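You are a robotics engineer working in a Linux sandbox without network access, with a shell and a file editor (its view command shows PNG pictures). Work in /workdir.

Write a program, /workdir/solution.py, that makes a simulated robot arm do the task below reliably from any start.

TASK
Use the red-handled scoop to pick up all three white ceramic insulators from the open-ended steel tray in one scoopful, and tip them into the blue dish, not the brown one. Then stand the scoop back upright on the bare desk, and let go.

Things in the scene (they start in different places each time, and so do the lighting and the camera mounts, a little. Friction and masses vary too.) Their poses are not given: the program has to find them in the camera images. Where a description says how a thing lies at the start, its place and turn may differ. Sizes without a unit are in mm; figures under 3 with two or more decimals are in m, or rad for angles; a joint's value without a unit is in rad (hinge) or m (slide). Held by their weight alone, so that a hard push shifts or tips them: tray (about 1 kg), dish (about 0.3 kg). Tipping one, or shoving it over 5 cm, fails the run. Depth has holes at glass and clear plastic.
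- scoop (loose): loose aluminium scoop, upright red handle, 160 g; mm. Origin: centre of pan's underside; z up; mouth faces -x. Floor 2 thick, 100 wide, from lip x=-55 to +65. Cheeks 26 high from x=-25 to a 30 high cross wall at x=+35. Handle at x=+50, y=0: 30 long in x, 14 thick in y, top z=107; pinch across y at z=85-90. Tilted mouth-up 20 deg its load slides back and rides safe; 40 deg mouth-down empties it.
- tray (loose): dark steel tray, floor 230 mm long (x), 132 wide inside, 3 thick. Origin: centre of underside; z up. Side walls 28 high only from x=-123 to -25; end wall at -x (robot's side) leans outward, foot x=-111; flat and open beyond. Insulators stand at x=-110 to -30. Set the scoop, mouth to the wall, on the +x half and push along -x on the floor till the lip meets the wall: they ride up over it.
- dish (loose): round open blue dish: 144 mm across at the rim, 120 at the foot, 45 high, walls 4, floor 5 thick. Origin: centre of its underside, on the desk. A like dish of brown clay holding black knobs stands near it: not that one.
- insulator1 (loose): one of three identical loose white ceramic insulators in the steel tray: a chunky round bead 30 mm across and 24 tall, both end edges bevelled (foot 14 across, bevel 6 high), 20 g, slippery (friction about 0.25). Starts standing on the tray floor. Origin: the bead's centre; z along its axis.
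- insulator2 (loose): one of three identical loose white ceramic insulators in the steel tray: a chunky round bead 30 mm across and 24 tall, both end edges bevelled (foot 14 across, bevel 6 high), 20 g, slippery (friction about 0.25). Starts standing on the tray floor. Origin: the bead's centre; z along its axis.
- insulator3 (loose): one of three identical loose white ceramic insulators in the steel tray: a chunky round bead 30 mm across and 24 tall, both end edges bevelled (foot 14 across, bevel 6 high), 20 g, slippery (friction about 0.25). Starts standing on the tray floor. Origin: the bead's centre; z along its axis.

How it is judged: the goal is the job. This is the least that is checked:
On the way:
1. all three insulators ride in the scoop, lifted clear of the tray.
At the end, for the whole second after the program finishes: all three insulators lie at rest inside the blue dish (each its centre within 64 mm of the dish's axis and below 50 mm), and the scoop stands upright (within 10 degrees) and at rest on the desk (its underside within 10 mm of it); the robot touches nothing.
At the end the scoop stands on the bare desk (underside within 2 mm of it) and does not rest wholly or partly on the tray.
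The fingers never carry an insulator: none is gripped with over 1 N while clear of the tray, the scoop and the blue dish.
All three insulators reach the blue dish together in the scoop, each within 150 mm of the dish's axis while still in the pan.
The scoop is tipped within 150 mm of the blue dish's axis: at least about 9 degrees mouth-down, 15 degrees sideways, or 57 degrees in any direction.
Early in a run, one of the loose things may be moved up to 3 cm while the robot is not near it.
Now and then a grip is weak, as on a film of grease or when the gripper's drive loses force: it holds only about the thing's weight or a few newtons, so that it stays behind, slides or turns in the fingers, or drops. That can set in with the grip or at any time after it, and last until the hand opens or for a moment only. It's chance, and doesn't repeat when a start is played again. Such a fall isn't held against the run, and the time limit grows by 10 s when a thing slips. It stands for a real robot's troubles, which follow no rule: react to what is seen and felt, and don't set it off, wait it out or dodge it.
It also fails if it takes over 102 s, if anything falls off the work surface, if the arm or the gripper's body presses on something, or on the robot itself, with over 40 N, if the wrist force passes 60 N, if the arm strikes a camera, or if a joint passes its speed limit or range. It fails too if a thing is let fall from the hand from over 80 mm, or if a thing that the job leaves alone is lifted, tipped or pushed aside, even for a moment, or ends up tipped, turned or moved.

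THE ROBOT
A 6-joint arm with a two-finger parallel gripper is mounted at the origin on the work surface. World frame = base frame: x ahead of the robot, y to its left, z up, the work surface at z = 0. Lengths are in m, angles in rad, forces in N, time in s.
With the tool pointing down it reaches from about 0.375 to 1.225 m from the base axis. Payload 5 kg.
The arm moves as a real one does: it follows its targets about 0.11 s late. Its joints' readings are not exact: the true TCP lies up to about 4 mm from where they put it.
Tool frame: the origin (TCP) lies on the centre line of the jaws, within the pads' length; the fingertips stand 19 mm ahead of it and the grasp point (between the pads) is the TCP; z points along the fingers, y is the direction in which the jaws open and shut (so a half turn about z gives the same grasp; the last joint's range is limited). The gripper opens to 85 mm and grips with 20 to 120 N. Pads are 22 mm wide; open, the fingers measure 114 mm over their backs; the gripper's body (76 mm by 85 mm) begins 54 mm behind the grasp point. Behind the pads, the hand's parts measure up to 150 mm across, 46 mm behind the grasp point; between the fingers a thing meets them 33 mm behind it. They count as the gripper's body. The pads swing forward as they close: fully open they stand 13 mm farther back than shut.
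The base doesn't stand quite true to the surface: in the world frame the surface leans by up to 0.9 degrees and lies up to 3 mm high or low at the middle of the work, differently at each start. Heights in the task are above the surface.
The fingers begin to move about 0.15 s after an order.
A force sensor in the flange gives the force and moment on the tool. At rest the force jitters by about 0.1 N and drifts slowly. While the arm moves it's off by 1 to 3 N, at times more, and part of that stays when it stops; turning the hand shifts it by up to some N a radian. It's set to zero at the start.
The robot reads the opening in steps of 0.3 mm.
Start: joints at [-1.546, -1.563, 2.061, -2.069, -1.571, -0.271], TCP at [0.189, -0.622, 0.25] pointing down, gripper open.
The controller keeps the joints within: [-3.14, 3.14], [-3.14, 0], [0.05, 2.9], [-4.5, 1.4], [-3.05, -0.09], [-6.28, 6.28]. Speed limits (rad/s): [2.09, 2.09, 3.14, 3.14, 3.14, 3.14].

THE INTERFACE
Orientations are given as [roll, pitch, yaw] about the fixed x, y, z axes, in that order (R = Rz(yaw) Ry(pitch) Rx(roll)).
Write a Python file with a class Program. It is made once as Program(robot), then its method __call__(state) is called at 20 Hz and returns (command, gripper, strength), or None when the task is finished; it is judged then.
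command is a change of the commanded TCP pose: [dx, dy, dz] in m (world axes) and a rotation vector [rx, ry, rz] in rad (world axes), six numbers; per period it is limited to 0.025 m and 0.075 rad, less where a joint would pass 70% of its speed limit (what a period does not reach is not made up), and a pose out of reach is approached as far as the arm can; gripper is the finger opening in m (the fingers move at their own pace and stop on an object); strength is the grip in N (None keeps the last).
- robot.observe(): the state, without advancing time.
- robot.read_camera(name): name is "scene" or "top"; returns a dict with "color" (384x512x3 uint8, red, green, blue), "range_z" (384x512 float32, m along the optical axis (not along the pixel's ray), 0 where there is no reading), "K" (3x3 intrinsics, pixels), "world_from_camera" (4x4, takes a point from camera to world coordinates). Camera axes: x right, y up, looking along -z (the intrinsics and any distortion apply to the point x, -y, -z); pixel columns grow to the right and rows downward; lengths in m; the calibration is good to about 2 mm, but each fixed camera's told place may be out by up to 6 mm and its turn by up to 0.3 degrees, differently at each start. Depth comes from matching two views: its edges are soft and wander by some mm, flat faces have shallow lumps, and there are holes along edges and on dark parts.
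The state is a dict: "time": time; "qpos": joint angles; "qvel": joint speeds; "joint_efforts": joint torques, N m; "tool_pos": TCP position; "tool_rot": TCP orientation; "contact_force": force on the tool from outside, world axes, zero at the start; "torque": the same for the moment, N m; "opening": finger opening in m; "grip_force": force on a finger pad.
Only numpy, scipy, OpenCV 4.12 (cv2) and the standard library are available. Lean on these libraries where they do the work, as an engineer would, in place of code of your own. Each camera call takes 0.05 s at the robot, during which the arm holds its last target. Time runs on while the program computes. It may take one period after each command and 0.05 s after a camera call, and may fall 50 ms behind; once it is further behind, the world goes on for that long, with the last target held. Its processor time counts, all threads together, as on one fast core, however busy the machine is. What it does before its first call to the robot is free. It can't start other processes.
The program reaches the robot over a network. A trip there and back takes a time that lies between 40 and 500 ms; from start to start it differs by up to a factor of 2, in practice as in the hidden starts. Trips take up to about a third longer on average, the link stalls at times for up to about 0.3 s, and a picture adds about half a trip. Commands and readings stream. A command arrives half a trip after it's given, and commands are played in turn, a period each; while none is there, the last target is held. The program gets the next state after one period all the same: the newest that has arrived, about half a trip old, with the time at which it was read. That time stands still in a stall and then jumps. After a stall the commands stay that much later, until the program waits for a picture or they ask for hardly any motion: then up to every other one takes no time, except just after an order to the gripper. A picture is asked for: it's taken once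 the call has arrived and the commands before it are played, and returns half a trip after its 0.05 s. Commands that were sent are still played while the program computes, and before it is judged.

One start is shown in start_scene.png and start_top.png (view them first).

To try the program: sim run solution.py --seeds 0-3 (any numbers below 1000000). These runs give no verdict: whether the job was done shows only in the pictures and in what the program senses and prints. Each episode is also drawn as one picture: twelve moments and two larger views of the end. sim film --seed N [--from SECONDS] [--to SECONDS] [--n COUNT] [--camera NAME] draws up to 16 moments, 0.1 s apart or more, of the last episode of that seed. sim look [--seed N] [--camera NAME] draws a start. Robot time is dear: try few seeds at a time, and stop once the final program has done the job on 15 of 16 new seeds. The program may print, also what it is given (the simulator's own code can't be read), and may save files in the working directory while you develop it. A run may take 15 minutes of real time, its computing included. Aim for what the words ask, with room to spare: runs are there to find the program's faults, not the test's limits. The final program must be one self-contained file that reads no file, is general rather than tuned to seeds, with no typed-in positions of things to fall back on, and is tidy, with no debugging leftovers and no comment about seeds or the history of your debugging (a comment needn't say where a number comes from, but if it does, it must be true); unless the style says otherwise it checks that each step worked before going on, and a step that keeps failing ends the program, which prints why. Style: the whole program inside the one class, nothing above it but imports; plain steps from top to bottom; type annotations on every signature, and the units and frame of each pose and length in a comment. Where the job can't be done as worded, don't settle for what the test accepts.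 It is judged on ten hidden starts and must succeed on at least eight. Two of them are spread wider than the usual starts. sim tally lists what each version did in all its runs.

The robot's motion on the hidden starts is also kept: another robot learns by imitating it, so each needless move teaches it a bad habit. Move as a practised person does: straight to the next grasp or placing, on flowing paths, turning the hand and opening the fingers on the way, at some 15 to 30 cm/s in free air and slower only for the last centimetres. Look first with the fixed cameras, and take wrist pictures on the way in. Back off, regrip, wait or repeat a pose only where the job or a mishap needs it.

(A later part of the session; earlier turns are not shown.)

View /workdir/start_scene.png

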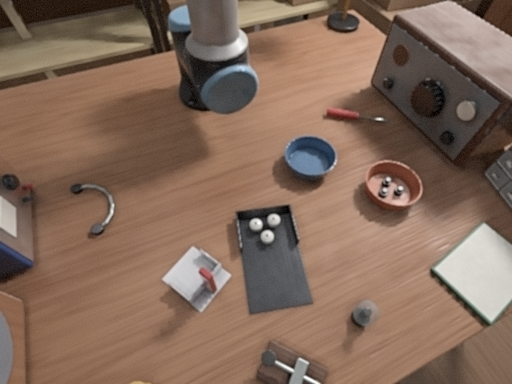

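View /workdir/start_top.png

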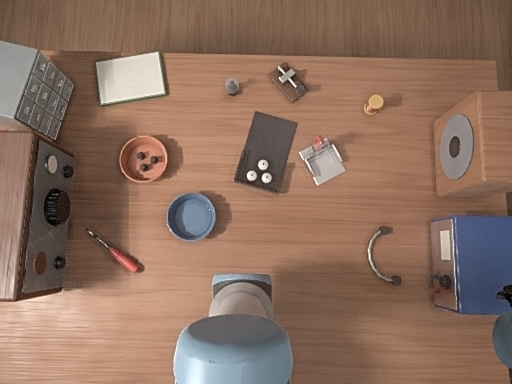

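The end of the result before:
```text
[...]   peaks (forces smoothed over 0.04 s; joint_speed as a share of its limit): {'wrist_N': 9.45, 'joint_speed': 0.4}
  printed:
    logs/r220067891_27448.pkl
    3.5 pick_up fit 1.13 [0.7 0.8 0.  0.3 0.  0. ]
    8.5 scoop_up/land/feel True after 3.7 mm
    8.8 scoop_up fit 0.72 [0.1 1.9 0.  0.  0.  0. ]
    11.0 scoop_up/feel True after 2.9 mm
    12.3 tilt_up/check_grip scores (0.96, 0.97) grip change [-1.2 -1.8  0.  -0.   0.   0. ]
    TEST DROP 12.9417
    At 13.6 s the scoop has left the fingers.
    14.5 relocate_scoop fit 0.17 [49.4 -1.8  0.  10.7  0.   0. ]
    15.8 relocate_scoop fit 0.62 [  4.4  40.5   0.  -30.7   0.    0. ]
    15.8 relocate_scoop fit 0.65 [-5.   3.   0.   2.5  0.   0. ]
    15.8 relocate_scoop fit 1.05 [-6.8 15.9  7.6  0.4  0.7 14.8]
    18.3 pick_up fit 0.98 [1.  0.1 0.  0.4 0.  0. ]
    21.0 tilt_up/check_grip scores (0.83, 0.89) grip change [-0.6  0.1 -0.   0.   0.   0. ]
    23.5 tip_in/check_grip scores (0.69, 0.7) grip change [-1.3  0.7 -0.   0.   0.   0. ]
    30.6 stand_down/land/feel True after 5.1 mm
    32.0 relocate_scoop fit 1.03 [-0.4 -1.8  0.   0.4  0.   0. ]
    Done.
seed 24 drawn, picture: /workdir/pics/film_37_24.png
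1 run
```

```bash
cd /workdir && cat -n solution.py | sed -n 1,400p
```

```bash
cd /workdir && cat -n solution.py | sed -n 400,800p
```

View /workdir/pics/film_36_23.png

```text
     1	from collections import deque
     2	from collections.abc import Callable, Generator, Iterator, Sequence
     3	from types import SimpleNamespace
     4	from typing import Any
     5	
     6	import cv2
     7	import numpy as np
     8	from scipy.ndimage import convolve1d, map_coordinates
     9	from scipy.optimize import differential_evolution, least_squares, linear_sum_assignment
    10	from scipy.spatial import KDTree
    11	from scipy.spatial.distance import cdist
    12	from scipy.spatial.transform import Rotation
    13	
    14	
    15	class Program:
    16	    """Scoop three insulators out of the tray, tip them into the blue dish, stand the scoop down.
    17	
    18	    Lengths are in m, angles in rad, forces in N and times in s, unless a comment says otherwise.
    19	    A pose is a 4x4 matrix, in the desk frame unless a comment says otherwise. The desk frame is
    20	    the world frame levelled so that the desk is z = 0. The frames of scoop, tray and dish are the
    21	    task's. A positive pitch of the scoop is mouth-up.
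    22	    """
    23	
    24	    class Mishap(Exception):
    25	        """A step did not work and is to be tried again."""
    26	
    27	    PERIOD = 0.05        # s between commands
    28	    TRIES = 5            # attempts at a step that fails
    29	    OPEN = 0.085         # m between the open fingers
    30	    STRENGTH = 40.0      # N; a knock on the lip turns the scoop in the fingers rather than load the wrist
    31	    FAST = 0.28          # m/s in free air
    32	    CRUISE = 0.065       # m, the pan's height above the desk in transit: clears the dishes
    33	    GAP = 0.004          # m short of a surface, from where it is felt for
    34	    TRAY_FLOOR = 0.003   # m above the desk
    35	    TRAY_WALL = -0.111   # m, x of the end wall's foot in the tray frame
    36	    LIP_FIRST = -0.25    # rad, pitch of the empty scoop as it comes down
    37	    DIG = -0.045         # rad, pitch that keeps the lip on the tray floor
    38	    CARRY = 0.41         # rad, pitch at which the load rides safe
    39	    POUR = -0.73         # rad, pitch that empties the pan
    40	
    41	    def __init__(self, robot: Any) -> None:
    42	        self.robot = robot
    43	        self.steps = self.run()
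    44	        self.state: dict[str, Any] = {}
    45	        self.recent: deque[dict[str, Any]] = deque(maxlen=14)     # the last states, oldest first
    46	        self.opening = self.OPEN                      # m, the order to the fingers
    47	        self.holding = False                          # the fingers are shut on the handle
    48	        self.aloft = False                            # the scoop is off the ground
    49	        self.pushed = False                           # the pan may hold insulators
    50	        self.loaded = False                           # the pan has left the tray with all of them
    51	        self.poured = False
    52	        self.dish_seen = False                        # the dish has been seen since the scooping began
    53	        self.weak_ticks = 0                           # periods for which the grip has been weak
    54	        self.cameras: dict[str, np.ndarray] = {}      # each camera's pose
    55	
    56	        # Poses in the scoop frame: the pinch point, the TCP as it should hold the scoop and as
    57	        # it does; and the scoop's pose in a frame at the middle of its lip.
    58	        self.pinch = self.pose(x=0.05, z=0.087)
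    59	        self.proper_grip = self.pinch @ self.pose(roll=np.pi)
    60	        self.grip = self.proper_grip
    61	        self.from_lip = self.pose(x=0.055)
    62	
    63	        # Outlines, each in its thing's frame; the arguments of edge() are in mm.
    64	        edge = self.edge
    65	        self.scoop_outline = np.vstack(
    66	            [edge((-55, -44, 1), (-55, 44, 1), (-1, 0), 10), edge((65, -44, 1), (65, 44, 1), (1, 0), 10)]
    67	            + [edge((-51, 50 * s, 1), (-33, 50 * s, 1), (0, s), 3) for s in (-1, 1)]
    68	            + [edge((-18, 50 * s, 0), (28, 50 * s, 0), (0, s), 5, rise=(0, 0, 26)) for s in (-1, 1)]
    69	            + [edge((45, 50 * s, 1), (61, 50 * s, 1), (0, s), 3) for s in (-1, 1)])
    70	        self.tray_outline = np.vstack(
    71	            [edge((115, -62, 2), (115, 62, 2), (1, 0), 12),
    72	             edge((-115, -60, 0), (-115, 60, 0), (-1, 0), 12, rise=(-9, 0, 28))]
    73	            + [edge((-5, 70 * s, 2), (108, 70 * s, 2), (0, s), 10) for s in (-1, 1)]
    74	            + [edge((-108, 70 * s, 0), (-35, 70 * s, 0), (0, s), 6, rise=(0, 0, 28)) for s in (-1, 1)])
    75	
    76	        # Points (m, scoop frame) inside the handle and on the open parts of the pan's floor.
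    77	        self.handle_points = self.lattice((0.039, 0.061), (-0.003, 0.003), (0.03, 0.045, 0.06, 0.08, 0.10))
    78	        self.pan_points = np.vstack([
    79	            self.lattice(np.linspace(-0.049, 0.02, 6), np.linspace(-0.035, 0.035, 4), (0.002,)),
    80	            self.lattice((0.052, 0.060), (-0.043, -0.028, 0.028, 0.043), (0.002,))])
    81	
    82	        # The desk map's cells (m, desk frame), over the arm's reach ahead of it.
    83	        self.cell = 0.0025
    84	        self.xs, self.ys = np.arange(0.15, 1.0, self.cell), np.arange(-0.7, 0.7, self.cell)
    85	
    86	    def __call__(self, state: dict[str, Any]) -> tuple[np.ndarray, float, float] | None:
    87	        self.state = state
    88	        self.recent.append(state)
    89	        command = next(self.steps, None)
    90	        return None if command is None else (command, self.opening, self.STRENGTH)
    91	
    92	    # ---------------------------------------------------------------- the job
    93	
    94	    def run(self) -> Iterator[np.ndarray]:
    95	        """The whole job, as a stream of commands."""
    96	        if not self.survey():
    97	            return
    98	        for _ in range(self.TRIES):
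    99	            try:
   100	                if not self.holding:
   101	                    yield from self.pick_up()
   102	                if not self.loaded:
   103	                    yield from self.scoop_up()
   104	                if not self.poured:
   105	                    yield from self.tilt_up()
   106	                    yield from self.tip_in()
   107	                if not self.poured:
   108	                    continue
   109	                yield from self.stand_down()
   110	            except self.Mishap as mishap:
   111	                print(f"At {self.state['time']:.1f} s {mishap}.")
   112	                yield from self.give_back()
   113	            view = yield from self.relocate_scoop()
   114	            if view is None:
   115	                print("Giving up: the scoop is out of sight or has fallen over.")
   116	                return
   117	            if self.poured and self.stands_clear():
   118	                self.report(view)
   119	                return
   120	        if self.holding:
   121	            yield from self.give_back()
   122	        print(f"Giving up: the job did not work in {self.TRIES} attempts.")
   123	
   124	    def survey(self) -> bool:
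   125	        """Find the desk and the things with both cameras; False if one of them is not there."""
   126	        finders = {"scoop": self.find_scoop, "tray": self.find_tray, "blue dish": self.find_dish}
   127	        for _ in range(self.TRIES):
   128	            pictures = {name: self.robot.read_camera(name) for name in ("top", "scene")}
   129	            self.level(pictures)
   130	            top, scene = (self.view(name, picture) for name, picture in pictures.items())
   131	            found = {name: find(scene) if (pose := find(top)) is None else pose for name, find in finders.items()}
   132	            missing = [name for name, pose in found.items() if pose is None]
   133	            if not missing:
   134	                break
   135	        else:
   136	            print(f"Giving up: cannot find the {' or the '.join(missing)}.")
   137	            return False
   138	
   139	        # The cameras disagree by some mm: move each half way to the other.
   140	        scoop, tray, dish = found.values()
   141	        fits = (self.fit_scoop(scene, scoop, (0.02, 0.02, 0, 0.05, 0, 0)),
   142	                self.fit_tray(scene, tray, (0.02, 0.02, 0, 0.05, 0, 0)), self.fit_dish(scene, dish))
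   143	        again = [self.best([(pose, 0.3), fit], 0.0) for pose, fit in zip(found.values(), fits)]
   144	        half = np.median([b[:2, 3] - a[:2, 3] for a, b in zip(found.values(), again)], axis=0) / 2
   145	        self.cameras["top"] = self.pose(*half) @ self.cameras["top"]
   146	        self.cameras["scene"] = self.pose(*-half) @ self.cameras["scene"]
   147	        self.scoop, self.tray = self.pose(*-half) @ again[0], self.pose(*-half) @ again[1]
   148	        self.dish = self.pose(*half) @ dish
   149	
   150	        top = self.view("top", pictures["top"])
   151	        self.beads = self.beads_in_tray(top, self.scoop)      # m, the insulators' x and y in the tray frame
   152	        self.home = self.scoop[:3, 3]                         # m, desk frame: where the scoop first stood
   153	        self.target = self.tcp()                              # the commanded pose of the TCP
   154	        self.map_desk(top)
   155	        return True
   156	
   157	    def pick_up(self) -> Iterator[np.ndarray]:
   158	        """Reach for the scoop, look again in case it has moved, and pinch its handle."""
   159	        if self.distance(self.held(), self.scoop) > 0.09:
   160	            yield from self.move([self.scoop @ self.pose(x=-0.07, z=0.12), self.scoop @ self.pose(x=-0.04, z=0.03)],
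   161	                                 [self.FAST, 0.2])
   162	            view = self.look("scene")
   163	            seen, score = self.fit_scoop(view, self.scoop, (0.04, 0.04, 0, 0.35, 0, 0))
   164	            if score > 0.35:
   165	                self.scoop = seen
   166	            self.track_tray(view, self.scoop)
   167	            self.track_dish(view)
   168	        for command in self.move([self.scoop], [0.12]):
   169	            if self.distance(self.held(), self.scoop) < 0.015:
   170	                self.opening = 0.0
   171	            yield command
   172	        pinched = yield from self.wait(lambda: self.state["grip_force"] > 0.7 * self.STRENGTH
   173	                                       and self.state["opening"] < 0.017, 1.6)
   174	        if not pinched or self.state["opening"] < 0.010:
   175	            raise self.Mishap("the fingers have no firm hold of the handle")
   176	        self.holding, self.weak_ticks = True, 0
   177	
   178	    def scoop_up(self) -> Iterator[np.ndarray]:
   179	        """Set the lip on the tray floor behind the insulators and push it to the end wall."""
   180	        if self.aloft or not self.on_tray_floor(self.held()):
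   181	            if not (yield from self.land(self.lane())):
   182	                raise self.Mishap("the lip did not meet the tray floor where it should")
   183	
   184	        self.pushed, self.dish_seen = True, False
   185	        for _ in range(2):
   186	            # One picture holds both scoop and tray, so the camera's error drops out of their alignment.
   187	            view = self.look("scene")
   188	            seen, score = self.fit_scoop(view, self.held(), (0.025, 0.015, 0, 0, 0, 0))
   189	            if score > 0.3:
   190	                self.grip = np.linalg.inv(seen) @ self.target
   191	            self.track_tray(view, self.held())
   192	            self.track_dish(view)
   193	            x, _, z = self.lip_in(self.tray, self.held())
   194	            y, end = self.lip_in(self.tray, self.lane())[1], self.TRAY_WALL + self.GAP
   195	            yield from self.move([self.lip_at(self.tray, max(x - 0.004, end), y, z, self.DIG),
   196	                                  self.lip_at(self.tray, end, y, z, self.DIG)], [0.09, 0.09])
   197	            if (yield from self.feel(-self.tray[:3, 0], self.blocked, 0.003)):
   198	                return
   199	            print(f"At {self.state['time']:.1f} s the end wall was not felt.")
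   200	
   201	    def tilt_up(self) -> Iterator[np.ndarray]:
   202	        """Raise the lip so that the load slides back, and see that the scoop followed the hand."""
   203	        self.aloft = True
   204	        yield from self.move([self.tilted(self.lip_in(np.eye(4), self.held())[2] + 0.062)], [0.17])
   205	        self.track_dish(self.check_grip())
   206	        if self.coordinates(self.held())[4] < 0.1:
   207	            raise self.Mishap("the scoop has turned in the fingers")
   208	        self.loaded = True
   209	
   210	    def tip_in(self) -> Iterator[np.ndarray]:
   211	        """Carry the load to the blue dish, and pour unless an insulator was left in the tray."""
   212	        heading = self.pose(yaw=self.pouring_heading())
   213	        above = self.lip_at(self.dish @ heading, 0.04, 0, self.CRUISE + 0.06, self.CARRY)
   214	        yield from self.move([self.tilted(self.CRUISE + 0.06), above], [0.18, self.FAST])
   215	        view = self.check_grip()
   216	        self.track_dish(view)
   217	        if not self.dish_seen:
   218	            self.track_dish(self.look("top" if view.name == "scene" else "scene"))
   219	        self.track_tray(view, self.held())
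   220	        self.beads = self.beads_in_tray(view, self.held())
   221	        if len(self.beads):
   222	            print(f"At {self.state['time']:.1f} s there is still an insulator in the tray.")
   223	            self.loaded = False
   224	            return
   225	        dish = self.dish @ heading
   226	        yield from self.move([self.lip_at(dish, 0.026, 0, 0.066, 0.0), self.lip_at(dish, 0.018, 0, 0.05, self.POUR)],
   227	                             [0.25, 0.22])
   228	        self.poured, self.pushed = True, False
   229	
   230	    def stand_down(self) -> Iterator[np.ndarray]:
   231	        """Stand the scoop on a bare patch of desk, let go, and lift the hand clear."""
   232	        yield from self.land(self.clear_place())
   233	        yield from self.let_go()
   234	        yield from self.move([self.held() @ self.pose(x=-0.03, z=0.07)], [0.2])
   235	
   236	    def report(self, view: SimpleNamespace) -> None:
   237	        """Say whether the insulators are seen in the blue dish."""
   238	        count = self.count_in_dish(view)
   239	        if count < 3:
   240	            count = max(count, self.count_in_dish(self.look("top")))
   241	        print("Done." if count == 3 else f"The scoop stands, but only {count} of 3 insulators are seen in the dish.")
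   242	
   243	    # ---------------------------------------------------------------- putting down, and mishaps
   244	
   245	    def land(self, place: np.ndarray) -> Generator[np.ndarray, None, bool]:
   246	        """Bring the scoop to the level pose `place` until its lip is felt to touch.
   247	
   248	        The empty scoop comes down lip first: if it has slid in the fingers, it then turns in them
   249	        instead of jamming flat. False if the ground is met too early or not at all.
   250	        """
   251	        now, lip = self.held(), place @ np.linalg.inv(self.from_lip)
   252	        poses, speeds = [self.lip_at(lip, 0, 0, self.GAP, self.DIG)], [0.09]
   253	        low_in_tray = self.in_tray(now) and self.in_tray(place) and now[2, 3] < 0.05
   254	        if self.distance(self.raised(now, place[2, 3]), place) > 0.03 and not low_in_tray:
   255	            lift = max(self.CRUISE + 0.02 - min(now[2, 3], self.lip_in(np.eye(4), now)[2]), 0.0)
   256	            steep = self.DIG if self.pushed else self.LIP_FIRST
   257	            up, down = self.pose(z=lift) @ now, [self.lip_at(lip, 0, 0, z, steep) for z in (self.CRUISE, 0.035, self.GAP)]
   258	            poses = [up, self.half_way(up, down[0]), *down, *poses]
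   259	            speeds = [self.FAST, self.FAST, self.FAST, 0.12, 0.05, 0.1]
   260	        self.aloft, on_time = True, True
   261	        for command in self.move(poses, speeds):
   262	            yield command
   263	            if np.linalg.norm(self.lip_in(lip, self.held())) < 0.045 and self.pressed(5.0):
   264	                on_time = False
   265	                break
   266	        else:
   267	            on_time = yield from self.feel(np.array([0.0, 0.0, -1.0]), self.pressed, 0.0025)
   268	        self.aloft, self.scoop = False, place
   269	        return on_time
   270	
   271	    def let_go(self) -> Iterator[np.ndarray]:
   272	        """Open the fingers and wait until they are clear of the handle."""
   273	        self.holding, self.aloft, self.opening, self.grip = False, False, self.OPEN, self.proper_grip
   274	        yield from self.wait(lambda: self.state["opening"] > 0.02, 2.0)
   275	
   276	    def give_back(self) -> Iterator[np.ndarray]:
   277	        """Empty the hand; a scoop that is still in it first goes back to the tray or to where it stood."""
   278	        for _ in range(self.TRIES):
   279	            if not (self.holding and self.aloft):
   280	                break
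   281	            try:
   282	                yield from self.wait(lambda: False, 0.5)      # the readings catch up: it may have dropped out
   283	                yield from self.land(min(self.lane(), self.scoop, key=lambda pose: self.distance(pose, self.held())))
   284	            except self.Mishap as mishap:
   285	                print(f"At {self.state['time']:.1f} s {mishap}.")
   286	        yield from self.let_go()
   287	
   288	    def relocate_scoop(self) -> Generator[np.ndarray, None, SimpleNamespace | None]:
   289	        """Find the scoop that has left the hand, and return the view that shows it (None if none does)."""
   290	        view = self.look("scene")
   291	        below = self.pose(*self.held()[:2, 3], yaw=self.heading())
   292	        guess = self.raised(self.scoop, 0.0) if self.distance(self.scoop, below) < 0.06 else below
   293	        scoop, score = self.fit_scoop(view, guess, (0.05, 0.025, 0, 0.2, 0, 0))
   294	        if score < 0.55 or self.sample(view, view.red, scoop[None], self.handle_points)[0].mean() < 0.3:
   295	            # It fell, or lies askew: step out of the cameras' way and search the desk.
   296	            above = self.raised(below, 0.12)
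   297	            yield from self.move([self.raised(self.held(), 0.12), above @ self.pose(x=-0.06)], [0.2, self.FAST])
   298	            for name in ("scene", "top"):
   299	                view = self.look(name)
   300	                scoop = self.find_scoop(view, askew=True)
   301	                if scoop is not None:
   302	                    break
   303	            else:
   304	                return None
   305	        self.track_tray(view, scoop)
   306	        self.track_dish(view)
   307	        self.scoop = self.raised(scoop, self.TRAY_FLOOR) if self.on_tray_floor(scoop) else scoop
   308	        if not self.poured and (self.on_tray_floor(scoop) or len(self.beads_in_tray(view, scoop))):
   309	            self.loaded = False
   310	        return view
   311	
   312	    def stands_clear(self) -> bool:
   313	        """Whether the scoop stands upright on bare desk."""
   314	        rim = self.apply(self.scoop, self.scoop_outline[:, 0])
   315	        return rim[:, 2].max() < 0.008 and self.room_at(rim).min() > 0.005
   316	
   317	    # ---------------------------------------------------------------- choosing where to go
   318	
   319	    def lane(self) -> np.ndarray:
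   320	        """The scoop's level pose on the tray floor from which it is pushed: behind the insulators, centred on them."""
   321	        x, y = self.beads.T if len(self.beads) else (np.array([self.TRAY_WALL]), np.zeros(1))
   322	        middle = (y.mean() + (y.min() + y.max()) / 2) / 2
   323	        return self.lip_at(self.tray, np.clip(x.max() + 0.035, -0.008, 0.1), np.clip(middle, -0.011, 0.011),
   324	                           self.TRAY_FLOOR, 0)
   325	
   326	    def in_tray(self, scoop: np.ndarray) -> bool:
   327	        """Whether a scoop with this pose is on or above the tray floor, in line with the walls."""
   328	        x, y, _, yaw, _, _ = self.coordinates(np.linalg.inv(self.tray) @ scoop)
   329	        return -0.075 < x < 0.1 and abs(y) < 0.022 and abs(yaw) < 0.25
   330	
   331	    def on_tray_floor(self, scoop: np.ndarray) -> bool:
   332	        """Whether a scoop with this pose stands level in the tray."""
   333	        return self.in_tray(scoop) and self.apply(scoop, self.scoop_outline[:, 0])[:, 2].max() < 0.012
   334	
   335	    def room_at(self, points: np.ndarray) -> np.ndarray:
   336	        """How far (m) each point (desk frame) is from the tray, the dish and the clutter, seen from above."""
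   337	        cells = (points[:, :2] - (self.xs[0], self.ys[0])) / self.cell
   338	        beyond_tray = np.abs(self.apply(np.linalg.inv(self.tray), points)[:, :2] + (0.004, 0)) - (0.119, 0.07)
   339	        return np.min([map_coordinates(self.room, cells.T, order=1), np.linalg.norm(np.maximum(beyond_tray, 0), axis=1),
   340	                       np.linalg.norm(points[:, :2] - self.dish[:2, 3], axis=1) - 0.072], axis=0)
   341	
   342	    def pouring_heading(self) -> float:
   343	        """The scoop's yaw at the dish: the least turn that keeps the hand off tall things and the base."""
   344	        now = self.heading()
   345	        hand = self.lattice((0.05,), (0.0,), np.linspace(0.0, 0.36, 7))     # m, scoop frame, up to the wrist
   346	
   347	        def cost(yaw: float) -> float:
   348	            dish = self.dish @ self.pose(yaw=yaw)
   349	            poses = (self.lip_at(dish, 0.04, 0, 0.125, self.CARRY), self.lip_at(dish, 0.018, 0, 0.05, self.POUR))
   350	            points = np.vstack([self.apply(pose, hand) for pose in poses])
   351	            room = self.tall_things.query(points, distance_upper_bound=0.11)[0].min()
   352	            reach = np.hypot(points[:, 0], points[:, 1]).min()
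   353	            return abs(yaw - now) + 30 * max(0.0, 0.11 - room) + 30 * max(0.0, 0.38 - reach)
   354	
   355	        return min(now + np.linspace(-1.4, 1.4, 29), key=cost)
   356	
   357	    def tilted(self, height: float) -> np.ndarray:
   358	        """The scoop's pose for carrying, with its lip `height` m above the desk, straight over where it is now."""
   359	        x, y, _ = self.lip_in(np.eye(4), self.held())
   360	        return self.lip_at(self.pose(x, y, yaw=self.heading()), 0, 0, height, self.CARRY)
   361	
   362	    def half_way(self, start: np.ndarray, end: np.ndarray) -> np.ndarray:
   363	        """The pose half way between two, moved outward if the straight line cuts close by the robot's base."""
   364	        middle = (self.coordinates(start) + self.coordinates(end)) / 2
   365	        least = min(np.linalg.norm(start[:2, 3]), np.linalg.norm(end[:2, 3]), 0.45)
   366	        middle[:2] *= max(1.0, least / np.linalg.norm(middle[:2]))
   367	        return self.pose(*middle)
   368	
   369	    def clear_place(self) -> np.ndarray:
   370	        """The scoop's level pose on bare desk, with room about it and in easy reach, nearest to where it first stood."""
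   371	        spots = self.lattice(self.xs[::4], self.ys[::4], (0.0,))
   372	        cost = (np.linalg.norm(spots - self.home, axis=1) + 50 * np.maximum(0.115 - self.room_at(spots), 0)
   373	                + 50 * np.maximum(0.45 - np.linalg.norm(spots, axis=1), 0))
   374	        return self.pose(*spots[cost.argmin()], yaw=self.heading())
   375	
   376	    # ---------------------------------------------------------------- moving
   377	
   378	    def move(self, poses: Sequence[np.ndarray], speeds: Sequence[float]) -> Iterator[np.ndarray]:
   379	        """Take the scoop (or the hand, as if it held it) to each pose at its speed (m/s), rounding the corners."""
   380	        poses = [self.held(), *poses]
   381	        path = np.array([self.coordinates(pose) for pose in poses])
   382	        path[:, 3:] = np.unwrap(path[:, 3:], axis=0)
   383	        hand = np.array([(pose @ self.grip)[:3, 3] for pose in poses])
   384	        lengths = np.maximum(np.linalg.norm(np.diff(hand, axis=0), axis=1),            # a rad counts as 0.25 m
   385	                             0.25 * np.linalg.norm(np.diff(path[:, 3:], axis=0), axis=1))
   386	        times = np.r_[0, np.cumsum(lengths / speeds + 1e-6)]
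   387	        half = 5 if max(speeds) > 0.2 else 3                                           # periods of smoothing
   388	        ticks = np.arange(1 - half, times[-1] / self.PERIOD + half) * self.PERIOD
   389	        straight = np.column_stack([np.interp(ticks, times, column) for column in path.T])
   390	        window = np.hanning(2 * half + 3)[1:-1]
   391	        for point in convolve1d(straight, window / window.sum(), axis=0, mode="nearest")[:-1]:
   392	            yield self.command(self.pose(*point) @ self.grip)
   393	        yield self.command(poses[-1] @ self.grip)
   394	
   395	    def feel(self, direction: np.ndarray, touching: Callable[[], bool],
   396	             lead: float) -> Generator[np.ndarray, None, bool]:
   397	        """Creep along a unit vector (desk frame), for up to three gaps, until `touching`; True if it did.
   398	
   399	        The target stays within `lead` m of the last reading, which bounds the force however late that is.
   400	        """
```

```text
   400	        """
   401	        start, sent, reach = self.target, 0.0, 3 * self.GAP
   402	        for _ in range(round(5.0 / self.PERIOD)):
   403	            done = max(float((self.tcp() - start)[:3, 3] @ direction), -0.001)
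   404	            if touching():
   405	                yield self.command(self.pose(*(done * direction)) @ start)
   406	                return True
   407	            if done > reach - 0.001:
   408	                break
   409	            sent = max(sent, min(sent + lead / 5, max(done, 0.0) + lead, reach))
   410	            yield self.command(self.pose(*(sent * direction)) @ start)
   411	        return False
   412	
   413	    def pressed(self, least: float = 3.0) -> bool:
   414	        """Whether the upward force on the tool has just risen by `least` N."""
   415	        forces = [state["contact_force"][2] for state in self.recent]
   416	        return forces[-1] - np.median(forces) > least
   417	
   418	    def blocked(self) -> bool:
   419	        """Whether something has begun to hold the lip back. The moment (N m) shows it better than the force."""
   420	        moments = [-state["torque"] @ self.tray[:3, 1] for state in self.recent]
   421	        return min(moments[-2:]) - np.median(moments) > 0.35
   422	
   423	    def wait(self, ready: Callable[[], bool], limit: float) -> Generator[np.ndarray, None, bool]:
   424	        """Hold still until `ready`, for at most `limit` s; True if it came about."""
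   425	        for _ in range(round(limit / self.PERIOD)):
   426	            yield self.command(self.target)
   427	            if ready():
   428	                return True
   429	        return False
   430	
   431	    def command(self, target: np.ndarray) -> np.ndarray:
   432	        """The change (world axes) that makes `target` the TCP's pose, provided the grip still holds."""
   433	        if self.holding:
   434	            if self.state["opening"] < 0.007:
   435	                self.holding = False
   436	                raise self.Mishap("the scoop has left the fingers")
   437	            self.weak_ticks = self.weak_ticks + 1 if self.state["grip_force"] < 0.4 * self.STRENGTH else 0
   438	            if self.weak_ticks == 3 and not self.poured and (not self.loaded or self.in_tray(self.held())):
   439	                raise self.Mishap("the grip has gone weak")
   440	        old, new = self.world_from_desk @ self.target, self.world_from_desk @ target
   441	        self.target = target
   442	        return np.r_[new[:3, 3] - old[:3, 3], Rotation.from_matrix(new[:3, :3] @ old[:3, :3].T).as_rotvec()]
   443	
   444	    def tcp(self) -> np.ndarray:
   445	        """The TCP's pose as last read."""
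   446	        return np.linalg.inv(self.world_from_desk) @ self.pose(*self.state["tool_pos"], *self.state["tool_rot"][::-1])
   447	
   448	    def held(self) -> np.ndarray:
   449	        """The scoop's pose once the hand is on its target."""
   450	        return self.target @ np.linalg.inv(self.grip)
   451	
   452	    def heading(self) -> float:
   453	        """The yaw (rad, desk frame) of the scoop in the hand."""
   454	        return self.coordinates(self.held())[3]
   455	
   456	    # ---------------------------------------------------------------- finding the things
   457	
   458	    def check_grip(self) -> SimpleNamespace:
   459	        """Measure how the scoop sits in the hand, with a camera that can see it, and return the view."""
   460	        expected = self.held()
   461	        sight = self.cameras["scene"][:3, 3] - expected[:3, 3]
   462	        behind_hand = sight @ expected[:3, 2] > np.cos(0.35) * np.linalg.norm(sight)
   463	        for name in ("top", "scene") if behind_hand else ("scene", "top"):
   464	            view = self.look(name)
   465	            firm, firm_score = self.fit_scoop(view, expected, (0.008, 0.008, 0, 0, 0, 0))
   466	            slipped, score = self.fit_scoop(view, firm @ self.pose(z=-0.016), (0.025, 0.008, 0.024, 0, 0.9, 0))
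   467	            scoop = self.best([(firm, firm_score), (slipped, score - 0.1)], 0.33)
   468	            if scoop is not None:
   469	                self.grip = np.linalg.inv(scoop) @ self.target
   470	                break
   471	        return view
   472	
   473	    def track_tray(self, view: SimpleNamespace, scoop: np.ndarray) -> None:
   474	        """Follow the tray and the insulators in it, if they have moved. The scoop is at the pose `scoop`."""
   475	        tray, score = self.fit_tray(view, self.tray, (0.04, 0.04, 0, 0.3, 0, 0))
   476	        if score > self.tray_score(view, self.tray)(self.tray[None])[0] + 0.05:
   477	            self.tray = tray
   478	        seen = self.beads_in_tray(view, scoop)
   479	        if len(seen) > len(self.beads):
   480	            self.beads = seen
   481	        gaps = cdist(seen, self.beads)
   482	        for new, old in zip(*linear_sum_assignment(gaps)):
   483	            if gaps[new, old] > 0.008:
   484	                self.beads[old] = seen[new]
   485	
   486	    def track_dish(self, view: SimpleNamespace) -> None:
   487	        """Follow the dish, if enough of it is seen and it has moved."""
   488	        dish, share = self.fit_dish(view, self.dish)
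   489	        if share > 0.4:
   490	            self.dish_seen = True
   491	            if self.distance(dish, self.dish) > 0.008:
   492	                self.dish = dish
   493	
   494	    def find_scoop(self, view: SimpleNamespace, askew: bool = False) -> np.ndarray | None:
   495	        """The scoop's pose, from a raised red patch with a pan below it; if `askew`, it may lean on something."""
   496	        z = view.points[..., 2]
   497	        metal = view.points[(view.pale > 0.45) & (view.white > 75) & (z < (0.09 if askew else 0.035))]
   498	        fits = []
   499	        for patch in self.patches(view, (view.red > 0.6) & (z > 0.055) & (z < (0.17 if askew else 0.12)), 6):
   500	            handle = np.median(patch, axis=0)
   501	            if np.ptp(patch[:, :2], axis=0).max() > 0.09 or (cdist(metal[:, :2], handle[None, :2]) < 0.1).sum() < 150:
   502	                continue
   503	            rough = self.fit_scoop(view, self.pose(handle[0] - 0.05, handle[1]), (0.015, 0.015, 0, np.pi, 0, 0))[0]
   504	            fits.append(self.fit_scoop(view, rough, (0.006, 0.006, 0, 0.1, 0, 0)))
   505	            if askew and fits[-1][1] < 0.85:
   506	                guess = self.pose(*handle, self.heading()) @ self.pose(x=-0.05, z=-0.08)
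   507	                leaning, score = self.fit_scoop(view, guess, (0.02, 0.02, 0.025, 0.8, 0.8, 0.6))
   508	                fits.append((leaning, score - 0.08))
   509	        return self.best(fits, 0.5)
   510	
   511	    def find_tray(self, view: SimpleNamespace) -> np.ndarray | None:
   512	        """The tray's pose, from the insulators and the dark floor that stretches away from them."""
   513	        beads = self.find_beads(view, 0.021, np.ones((len(self.xs), len(self.ys)), bool), 40)
   514	        if not len(beads):
   515	            return None
   516	        guesses = np.array([self.pose(*np.median(beads, axis=0), yaw=yaw) @ self.pose(x=0.08)
   517	                            for yaw in np.linspace(-np.pi, np.pi, 72)])
   518	        floor = self.lattice(np.linspace(0, 0.1, 6), np.linspace(-0.06, 0.06, 7), (self.TRAY_FLOOR,))
   519	        steel = self.sample(view, view.steel, guesses, floor)[0].mean(axis=1)
   520	        return self.best([self.fit_tray(view, guesses[steel.argmax()], (0.04, 0.035, 0, 0.35, 0, 0))], 0.2)
   521	
   522	    def find_dish(self, view: SimpleNamespace) -> np.ndarray | None:
   523	        """The blue dish's pose, from the bluest low patches."""
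   524	        blue = np.where(view.points[..., 2] < 0.055, view.blue, 0)
   525	        patches = self.patches(view, blue > 0.5 * cv2.blur(blue, (21, 21)).max(), 300)
   526	        return self.best([self.fit_dish(view, self.pose(*patch.mean(axis=0)[:2])) for patch in patches], 0.4)
   527	
   528	    def beads_in_tray(self, view: SimpleNamespace, scoop: np.ndarray) -> np.ndarray:
   529	        """The insulators seen on the tray floor (m, x and y in the tray frame), away from the scoop at `scoop`."""
   530	        region = (np.abs(self.cells_in(self.tray)) < (0.112, 0.06)).all(axis=2)
   531	        if scoop[2, 3] < 0.04:
   532	            region &= (np.abs(self.cells_in(scoop) - (0.015, 0)) > (0.07, 0.07)).any(axis=2)
   533	        beads = self.find_beads(view, 0.021, region, 40)
   534	        return self.apply(np.linalg.inv(self.tray), np.c_[beads, np.zeros(len(beads))])[:, :2]
   535	
   536	    def count_in_dish(self, view: SimpleNamespace) -> int:
   537	        """How many insulators are seen in the blue dish."""
   538	        return len(self.find_beads(view, 0.027, np.linalg.norm(self.cells_in(self.dish), axis=2) < 0.056, 18))
   539	
   540	    def find_beads(self, view: SimpleNamespace, height: float, region: np.ndarray, least: float) -> np.ndarray:
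   541	        """Up to three round white spots (m, x and y in the desk frame) about `height` m up.
   542	
   543	        They lie in `region`, a mask on the desk map, and outshine their surroundings by `least` grey levels.
   544	        """
   545	        white, z = self.rectify(view, view.white, height), self.rectify(view, view.points[..., 2].copy(), height)
   546	        radius = np.hypot(*np.mgrid[-9:10, -9:10]) * self.cell
   547	        ring = ((radius > 0.017) & (radius < 0.022)).astype(np.float32)
   548	        core = cv2.erode(cv2.blur(white, (3, 3)), (radius[6:13, 6:13] < 0.008).astype(np.uint8))
   549	        spot = core - cv2.filter2D(white, -1, ring / ring.sum())
   550	        spot = cv2.GaussianBlur(np.where(region & (np.abs(z - height - 0.004) < 0.015), spot, 0), (0, 0), 1)
   551	        beads = []
   552	        while len(beads) < 3 and spot.max() > least:
   553	            row, column = np.unravel_index(spot.argmax(), spot.shape)
   554	            beads.append((self.xs[row], self.ys[column]))
   555	            cv2.circle(spot, (int(column), int(row)), 9, 0, -1)
   556	        return np.reshape(beads, (-1, 2))
   557	
   558	    def map_desk(self, view: SimpleNamespace) -> None:
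   559	        """Note how far (m) each spot is from anything but bare desk, and where the tall things are."""
   560	        z = view.points[..., 2]
   561	        bare = ((view.pale < 0.25) | (view.blue < -0.3)) & ~(np.abs(z) > 0.009)
   562	        clutter = cv2.morphologyEx((~bare).astype(np.uint8), cv2.MORPH_OPEN, np.ones((2, 2), np.uint8))
   563	        scoop = np.vstack([self.lattice((-0.064, 0.074), (-0.059, 0.059), (0.0, 0.03)),
   564	                           self.lattice((0.025, 0.075), (-0.017, 0.017), (0.11,))])
   565	        pixels = self.apply(view.projection @ self.scoop, scoop)
   566	        cv2.fillConvexPoly(clutter, cv2.convexHull(np.rint(pixels[:, :2] / pixels[:, 2:]).astype(np.int32)), 0)
   567	        free = np.pad(self.rectify(view, 1 - clutter, 0.0)[1:-1, 1:-1], 1)
   568	        self.room = cv2.distanceTransform(free, cv2.DIST_L2, cv2.DIST_MASK_PRECISE) * self.cell
   569	        points = view.points[::3, ::3].reshape(-1, 3)
   570	        self.tall_things = KDTree(points[(points[:, 2] > 0.07) & (points[:, 2] < 0.4)
   571	                                         & (np.hypot(points[:, 0], points[:, 1]) > 0.3)])
   572	
   573	    # ---------------------------------------------------------------- fitting shapes to pictures
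   574	
   575	    def fit_scoop(self, view: SimpleNamespace, guess: np.ndarray, spread: Sequence[float]) -> tuple[np.ndarray, float]:
   576	        """The scoop's pose near `guess`, and its score, from its outline, its pan's depth and its red handle."""
   577	        above_pan = (view.points - guess[:3, 3].astype(np.float32)) @ guess[:3, 2].astype(np.float32)
   578	        outline = self.contrast(view, self.without(view.metal, above_pan > 0.055), self.scoop_outline, guess)
   579	
   580	        def score(poses: np.ndarray) -> np.ndarray:
   581	            behind = np.subtract(*self.sample(view, view.range, poses, self.pan_points))     # m, seen beyond the pan
   582	            pale = np.clip(self.sample(view, view.pale, poses, self.pan_points)[0] / 0.6, 0, 1)
   583	            on_pan, through_pan = 1 / (1 + (behind / 0.006) ** 2), np.clip(behind / 0.01 - 0.6, 0, 1)
   584	            pan = np.nan_to_num(on_pan * (1 + pale) / 2 - through_pan).mean(axis=1)
   585	            handle = self.sample(view, view.red, poses, self.handle_points)[0].mean(axis=1)
   586	            return outline(poses) + 0.35 * pan + 0.25 * handle
   587	
   588	        return self.search(score, guess, spread, self.pinch)
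   589	
   590	    def fit_tray(self, view: SimpleNamespace, guess: np.ndarray, spread: Sequence[float]) -> tuple[np.ndarray, float]:
   591	        """The tray's pose near `guess`, and its score."""
   592	        return self.search(self.tray_score(view, guess), guess, spread, np.eye(4))
   593	
   594	    def tray_score(self, view: SimpleNamespace, guess: np.ndarray) -> Callable[[np.ndarray], np.ndarray]:
   595	        """A score for tray poses near `guess`: its dark outline, where nothing taller hides it."""
   596	        return self.contrast(view, self.without(view.steel, view.points[..., 2] > 0.036), self.tray_outline, guess)
   597	
   598	    def fit_dish(self, view: SimpleNamespace, guess: np.ndarray) -> tuple[np.ndarray, float]:
   599	        """The dish's pose near `guess`, from the blue points on its wall, and the share of the wall that is seen."""
   600	        wall = view.points[(view.blue > 0.05) & (np.abs(view.points[..., 2] - 0.027) < 0.011)].astype(float)
   601	        wall = wall[np.linalg.norm(wall[:, :2] - guess[:2, 3], axis=1) < 0.11]
   602	        if len(wall) < 40:
   603	            return guess, 0.0
   604	        radii = np.interp(wall[:, 2], (0.0, 0.045), (0.058, 0.070))
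   605	        centre = guess[:2, 3]
   606	        for tolerance in (0.01, 0.003):
   607	            fit = least_squares(lambda c: np.linalg.norm(wall[:, :2] - c, axis=1) - radii, centre,
   608	                                loss="cauchy", f_scale=tolerance, x_scale=0.01)
   609	            centre = fit.x
   610	        x, y = (wall[np.abs(fit.fun) < 0.006, :2] - centre).T
   611	        return self.pose(*centre), float((np.histogram(np.arctan2(y, x), 24, (-np.pi, np.pi))[0] >= 3).mean())
   612	
   613	    def contrast(self, view: SimpleNamespace, channel: np.ndarray, outline: np.ndarray,
   614	                 guess: np.ndarray) -> Callable[[np.ndarray], np.ndarray]:
   615	        """A score for poses near `guess`: how much higher `channel` is just inside the outline than outside."""
   616	        eye = self.apply(np.linalg.inv(guess), view.eye)
   617	        foot, top, outward = outline.transpose(1, 0, 2)
   618	        foot_out, top_out = (((p - eye) / (eye[2] - p[:, 2:]) * outward).sum(axis=1) for p in (foot, top))
   619	        rim = np.where((top_out > foot_out)[:, None], top, foot)
   620	        pairs = np.vstack([rim + gap * outward for gap in (-0.003, -0.008, 0.003, 0.008)])
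   621	
   622	        def score(poses: np.ndarray) -> np.ndarray:
   623	            inside, outside = np.hsplit(self.sample(view, channel, poses, pairs)[0], 2)
   624	            return np.nan_to_num(np.tanh(inside - outside)).mean(axis=1)
   625	
   626	        return score
   627	
   628	    def search(self, score: Callable[[np.ndarray], np.ndarray], guess: np.ndarray, spread: Sequence[float],
   629	               pivot: np.ndarray) -> tuple[np.ndarray, float]:
   630	        """The best pose and its score, within `spread` (x, y, z, yaw, pitch, roll about `pivot`, own frame)."""
   631	        free = np.flatnonzero(spread)
   632	        before, after = guess @ pivot, np.linalg.inv(pivot)
   633	
   634	        def poses(values: np.ndarray) -> np.ndarray:
   635	            offsets = np.zeros((values.shape[1], 6))
   636	            offsets[:, free] = values.T
   637	            moves = np.tile(np.eye(4), (len(offsets), 1, 1))
   638	            moves[:, :3, 3], moves[:, :3, :3] = offsets[:, :3], Rotation.from_euler("ZYX", offsets[:, 3:]).as_matrix()
   639	            return before @ moves @ after
   640	
   641	        result = differential_evolution(
   642	            lambda values: -score(poses(values)), [(-spread[i], spread[i]) for i in free], x0=np.zeros(len(free)),
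   643	            strategy="randtobest1bin", popsize=10 * len(free), maxiter=12 * len(free), tol=0.003, recombination=0.9,
   644	            polish=False, vectorized=True, updating="deferred", rng=0)
   645	        return poses(result.x[:, None])[0], -float(result.fun)
   646	
   647	    @staticmethod
   648	    def best(fits: Sequence[tuple[np.ndarray, float]], least: float) -> np.ndarray | None:
   649	        """The pose with the highest score, if that is above `least`."""
   650	        return max([(None, least), *fits], key=lambda fit: fit[1])[0]
   651	
   652	    @staticmethod
   653	    def edge(start: Sequence[float], end: Sequence[float], outward: Sequence[float], count: int,
   654	             rise: Sequence[float] = (0, 0, 0)) -> np.ndarray:
   655	        """Samples (foot, top, outward normal; m) of a straight side given in mm, whose top is `rise` off its foot."""
   656	        foot = np.linspace(start, end, count)
   657	        return np.stack([foot / 1000, (foot + rise) / 1000, np.tile([*outward, 0], (count, 1))], axis=1)
   658	
   659	    # ---------------------------------------------------------------- pictures
   660	
   661	    def level(self, pictures: dict[str, dict[str, np.ndarray]]) -> None:
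   662	        """Fit the desk in each picture, and from that set the desk frame and the cameras' poses."""
   663	        normals, middles = {}, {}                     # world frame, as each camera's told pose has it
   664	        for name, picture in pictures.items():
   665	            points = self.cloud(picture, picture["world_from_camera"])[::3, ::3].reshape(-1, 3).astype(float)
   666	            points = points[(np.abs(points[:, 2]) < 0.03) & (points[:, 0] > 0.15)
   667	                            & (np.linalg.norm(points, axis=1) < 0.9)]
   668	            terms, on_desk = np.c_[points[:, :2], np.ones(len(points))], np.ones(len(points), bool)
   669	            for tolerance in (0.01, 0.005, 0.004, 0.004):
   670	                plane = np.linalg.lstsq(terms[on_desk], points[on_desk, 2])[0]
   671	                on_desk = np.abs(terms @ plane - points[:, 2]) < tolerance
   672	            normals[name] = np.r_[-plane[:2], 1] / np.linalg.norm(np.r_[plane[:2], 1])
   673	            middles[name] = points[on_desk].mean(axis=0)
   674	        lean, middle = np.eye(4), self.pose(*np.mean(list(middles.values()), axis=0)[:2])
   675	        lean[:3, :3] = Rotation.align_vectors(sum(normals.values()), (0, 0, 1))[0].as_matrix()
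   676	        self.world_from_desk = middle @ lean @ np.linalg.inv(middle)
   677	        for name, picture in pictures.items():
   678	            told = picture["world_from_camera"]
   679	            camera = np.linalg.inv(self.world_from_desk) @ told
   680	            camera[:3, :3] = Rotation.align_vectors((0, 0, 1), normals[name])[0].as_matrix() @ told[:3, :3]
   681	            camera[2, 3] = (told[:3, 3] - middles[name]) @ normals[name]
   682	            self.cameras[name] = camera
   683	
   684	    def look(self, name: str) -> SimpleNamespace:
   685	        """Take a picture, and read the robot's state that goes with it."""
   686	        picture = self.robot.read_camera(name)
   687	        self.state = self.robot.observe()
   688	        return self.view(name, picture)
   689	
   690	    def view(self, name: str, picture: dict[str, np.ndarray]) -> SimpleNamespace:
   691	        """A picture's geometry (m, desk frame; NaN without depth) and the colour channels that set things apart."""
   692	        camera = self.cameras[name]
   693	        r, g, b = cv2.split(cv2.GaussianBlur(picture["color"].astype(np.float32), (0, 0), 0.7))
   694	        wood = np.median(b[::4, ::4] / (r[::4, ::4] + 1))
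   695	        pale, white = (b - wood * r) / 70, np.minimum(r, b)
   696	        return SimpleNamespace(
   697	            name=name, eye=camera[:3, 3], projection=picture["K"] @ np.diag([1, -1, -1]) @ np.linalg.inv(camera)[:3],
   698	            points=self.cloud(picture, camera), range=np.where(picture["range_z"] > 0, picture["range_z"], np.nan),
   699	            pale=pale, white=white, metal=(pale + white / 70) / 2, steel=(0.6 * b - r) / 110 + 0.9 * np.minimum(b / (r + 1), 1.05), blue=(b - r) / 100,
   700	            red=np.clip(((r - 2 * g + b) / (r + 10) - 0.08) / 0.15, 0, 1))
   701	
   702	    @staticmethod
   703	    def cloud(picture: dict[str, np.ndarray], camera: np.ndarray) -> np.ndarray:
   704	        """Each pixel's point (m), in the frame that the camera's pose is given in; NaN without depth."""
   705	        k, depth = picture["K"].astype(np.float32), picture["range_z"]
   706	        rows, columns = np.indices(depth.shape, dtype=np.float32)
   707	        local = cv2.merge([(columns - k[0, 2]) / k[0, 0] * depth, (k[1, 2] - rows) / k[1, 1] * depth, -depth])
   708	        points = cv2.transform(local, camera[:3])
   709	        points[depth <= 0] = np.nan
   710	        return points
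   711	
   712	    @staticmethod
   713	    def sample(view: SimpleNamespace, channel: np.ndarray, poses: np.ndarray,
   714	               points: np.ndarray) -> tuple[np.ndarray, np.ndarray]:
   715	        """For each pose, `channel` where the points (m, in that pose's frame) appear, and their depth (m)."""
   716	        pixels = ((view.projection @ poses) @ np.c_[points, np.ones(len(points))].T).astype(np.float32)
   717	        depth = pixels[:, 2]
   718	        return cv2.remap(channel, pixels[:, 0] / depth, pixels[:, 1] / depth, cv2.INTER_LINEAR,
   719	                         borderMode=cv2.BORDER_REPLICATE), depth
   720	
   721	    def rectify(self, view: SimpleNamespace, channel: np.ndarray, height: float) -> np.ndarray:
   722	        """`channel` on the desk map's cells, taken in the plane `height` m above the desk."""
   723	        cells = np.array([[0, self.cell, self.xs[0]], [self.cell, 0, self.ys[0]], [0, 0, height], [0, 0, 1]])
   724	        return cv2.warpPerspective(channel, view.projection @ cells, (len(self.ys), len(self.xs)),
   725	                                   flags=cv2.INTER_LINEAR | cv2.WARP_INVERSE_MAP)
   726	
   727	    def cells_in(self, pose: np.ndarray) -> np.ndarray:
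   728	        """The desk map's cells as x and y (m) in the frame of `pose`."""
   729	        return cv2.transform(cv2.merge(np.meshgrid(self.xs, self.ys, indexing="ij")),
   730	                             np.linalg.inv(pose)[:2, (0, 1, 3)])
   731	
   732	    @staticmethod
   733	    def patches(view: SimpleNamespace, mask: np.ndarray, least: int) -> list[np.ndarray]:
   734	        """The points (m, desk frame) of each connected part of `mask` that has `least` pixels or more."""
   735	        count, labels, stats, _ = cv2.connectedComponentsWithStats(mask.astype(np.uint8))
   736	        return [view.points[labels == i] for i in range(1, count) if stats[i, cv2.CC_STAT_AREA] >= least]
   737	
   738	    @staticmethod
   739	    def without(channel: np.ndarray, hidden: np.ndarray) -> np.ndarray:
   740	        """`channel` with NaN on and next to the hidden pixels."""
   741	        return np.where(cv2.dilate(hidden.astype(np.uint8), np.ones((5, 5), np.uint8)), np.float32("nan"), channel)
   742	
   743	    # ---------------------------------------------------------------- poses
   744	
   745	    @staticmethod
   746	    def pose(x: float = 0.0, y: float = 0.0, z: float = 0.0,
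   747	             yaw: float = 0.0, pitch: float = 0.0, roll: float = 0.0) -> np.ndarray:
   748	        """The pose with this place (m) and turn (rad)."""
   749	        pose = np.eye(4)
   750	        pose[:3, :3], pose[:3, 3] = Rotation.from_euler("ZYX", (yaw, pitch, roll)).as_matrix(), (x, y, z)
   751	        return pose
   752	
   753	    @staticmethod
   754	    def coordinates(pose: np.ndarray) -> np.ndarray:
   755	        """A pose's x, y, z (m) and yaw, pitch, roll (rad)."""
   756	        return np.r_[pose[:3, 3], Rotation.from_matrix(pose[:3, :3]).as_euler("ZYX")]
   757	
   758	    def lip_at(self, frame: np.ndarray, x: float, y: float, z: float, pitch: float) -> np.ndarray:
   759	        """The scoop's pose with the middle of its lip at x, y, z (m) in `frame`, its mouth facing -x."""
   760	        return frame @ self.pose(x, y, z, pitch=pitch) @ self.from_lip
   761	
   762	    def lip_in(self, frame: np.ndarray, scoop: np.ndarray) -> np.ndarray:
   763	        """Where (m, in `frame`) the middle of the lip is, for a scoop with this pose."""
   764	        return (np.linalg.inv(frame) @ scoop @ np.linalg.inv(self.from_lip))[:3, 3]
   765	
   766	    def raised(self, pose: np.ndarray, height: float) -> np.ndarray:
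   767	        """`pose` moved straight up or down to `height` m above the desk."""
   768	        return self.pose(z=height - pose[2, 3]) @ pose
   769	
   770	    @staticmethod
   771	    def distance(a: np.ndarray, b: np.ndarray) -> float:
   772	        """How far apart (m) the origins of two poses are."""
   773	        return float(np.linalg.norm(a[:3, 3] - b[:3, 3]))
   774	
   775	    @staticmethod
   776	    def apply(pose: np.ndarray, points: np.ndarray) -> np.ndarray:
   777	        """Points (m) taken from the frame of `pose` to the frame it is given in."""
   778	        return points @ pose[:3, :3].T + pose[:3, 3]
   779	
   780	    @staticmethod
   781	    def lattice(xs: Sequence[float], ys: Sequence[float], zs: Sequence[float]) -> np.ndarray:
   782	        """All points with these coordinates, one to a row."""
   783	        return np.stack(np.meshgrid(xs, ys, zs, indexing="ij"), axis=-1).reshape(-1, 3)
```

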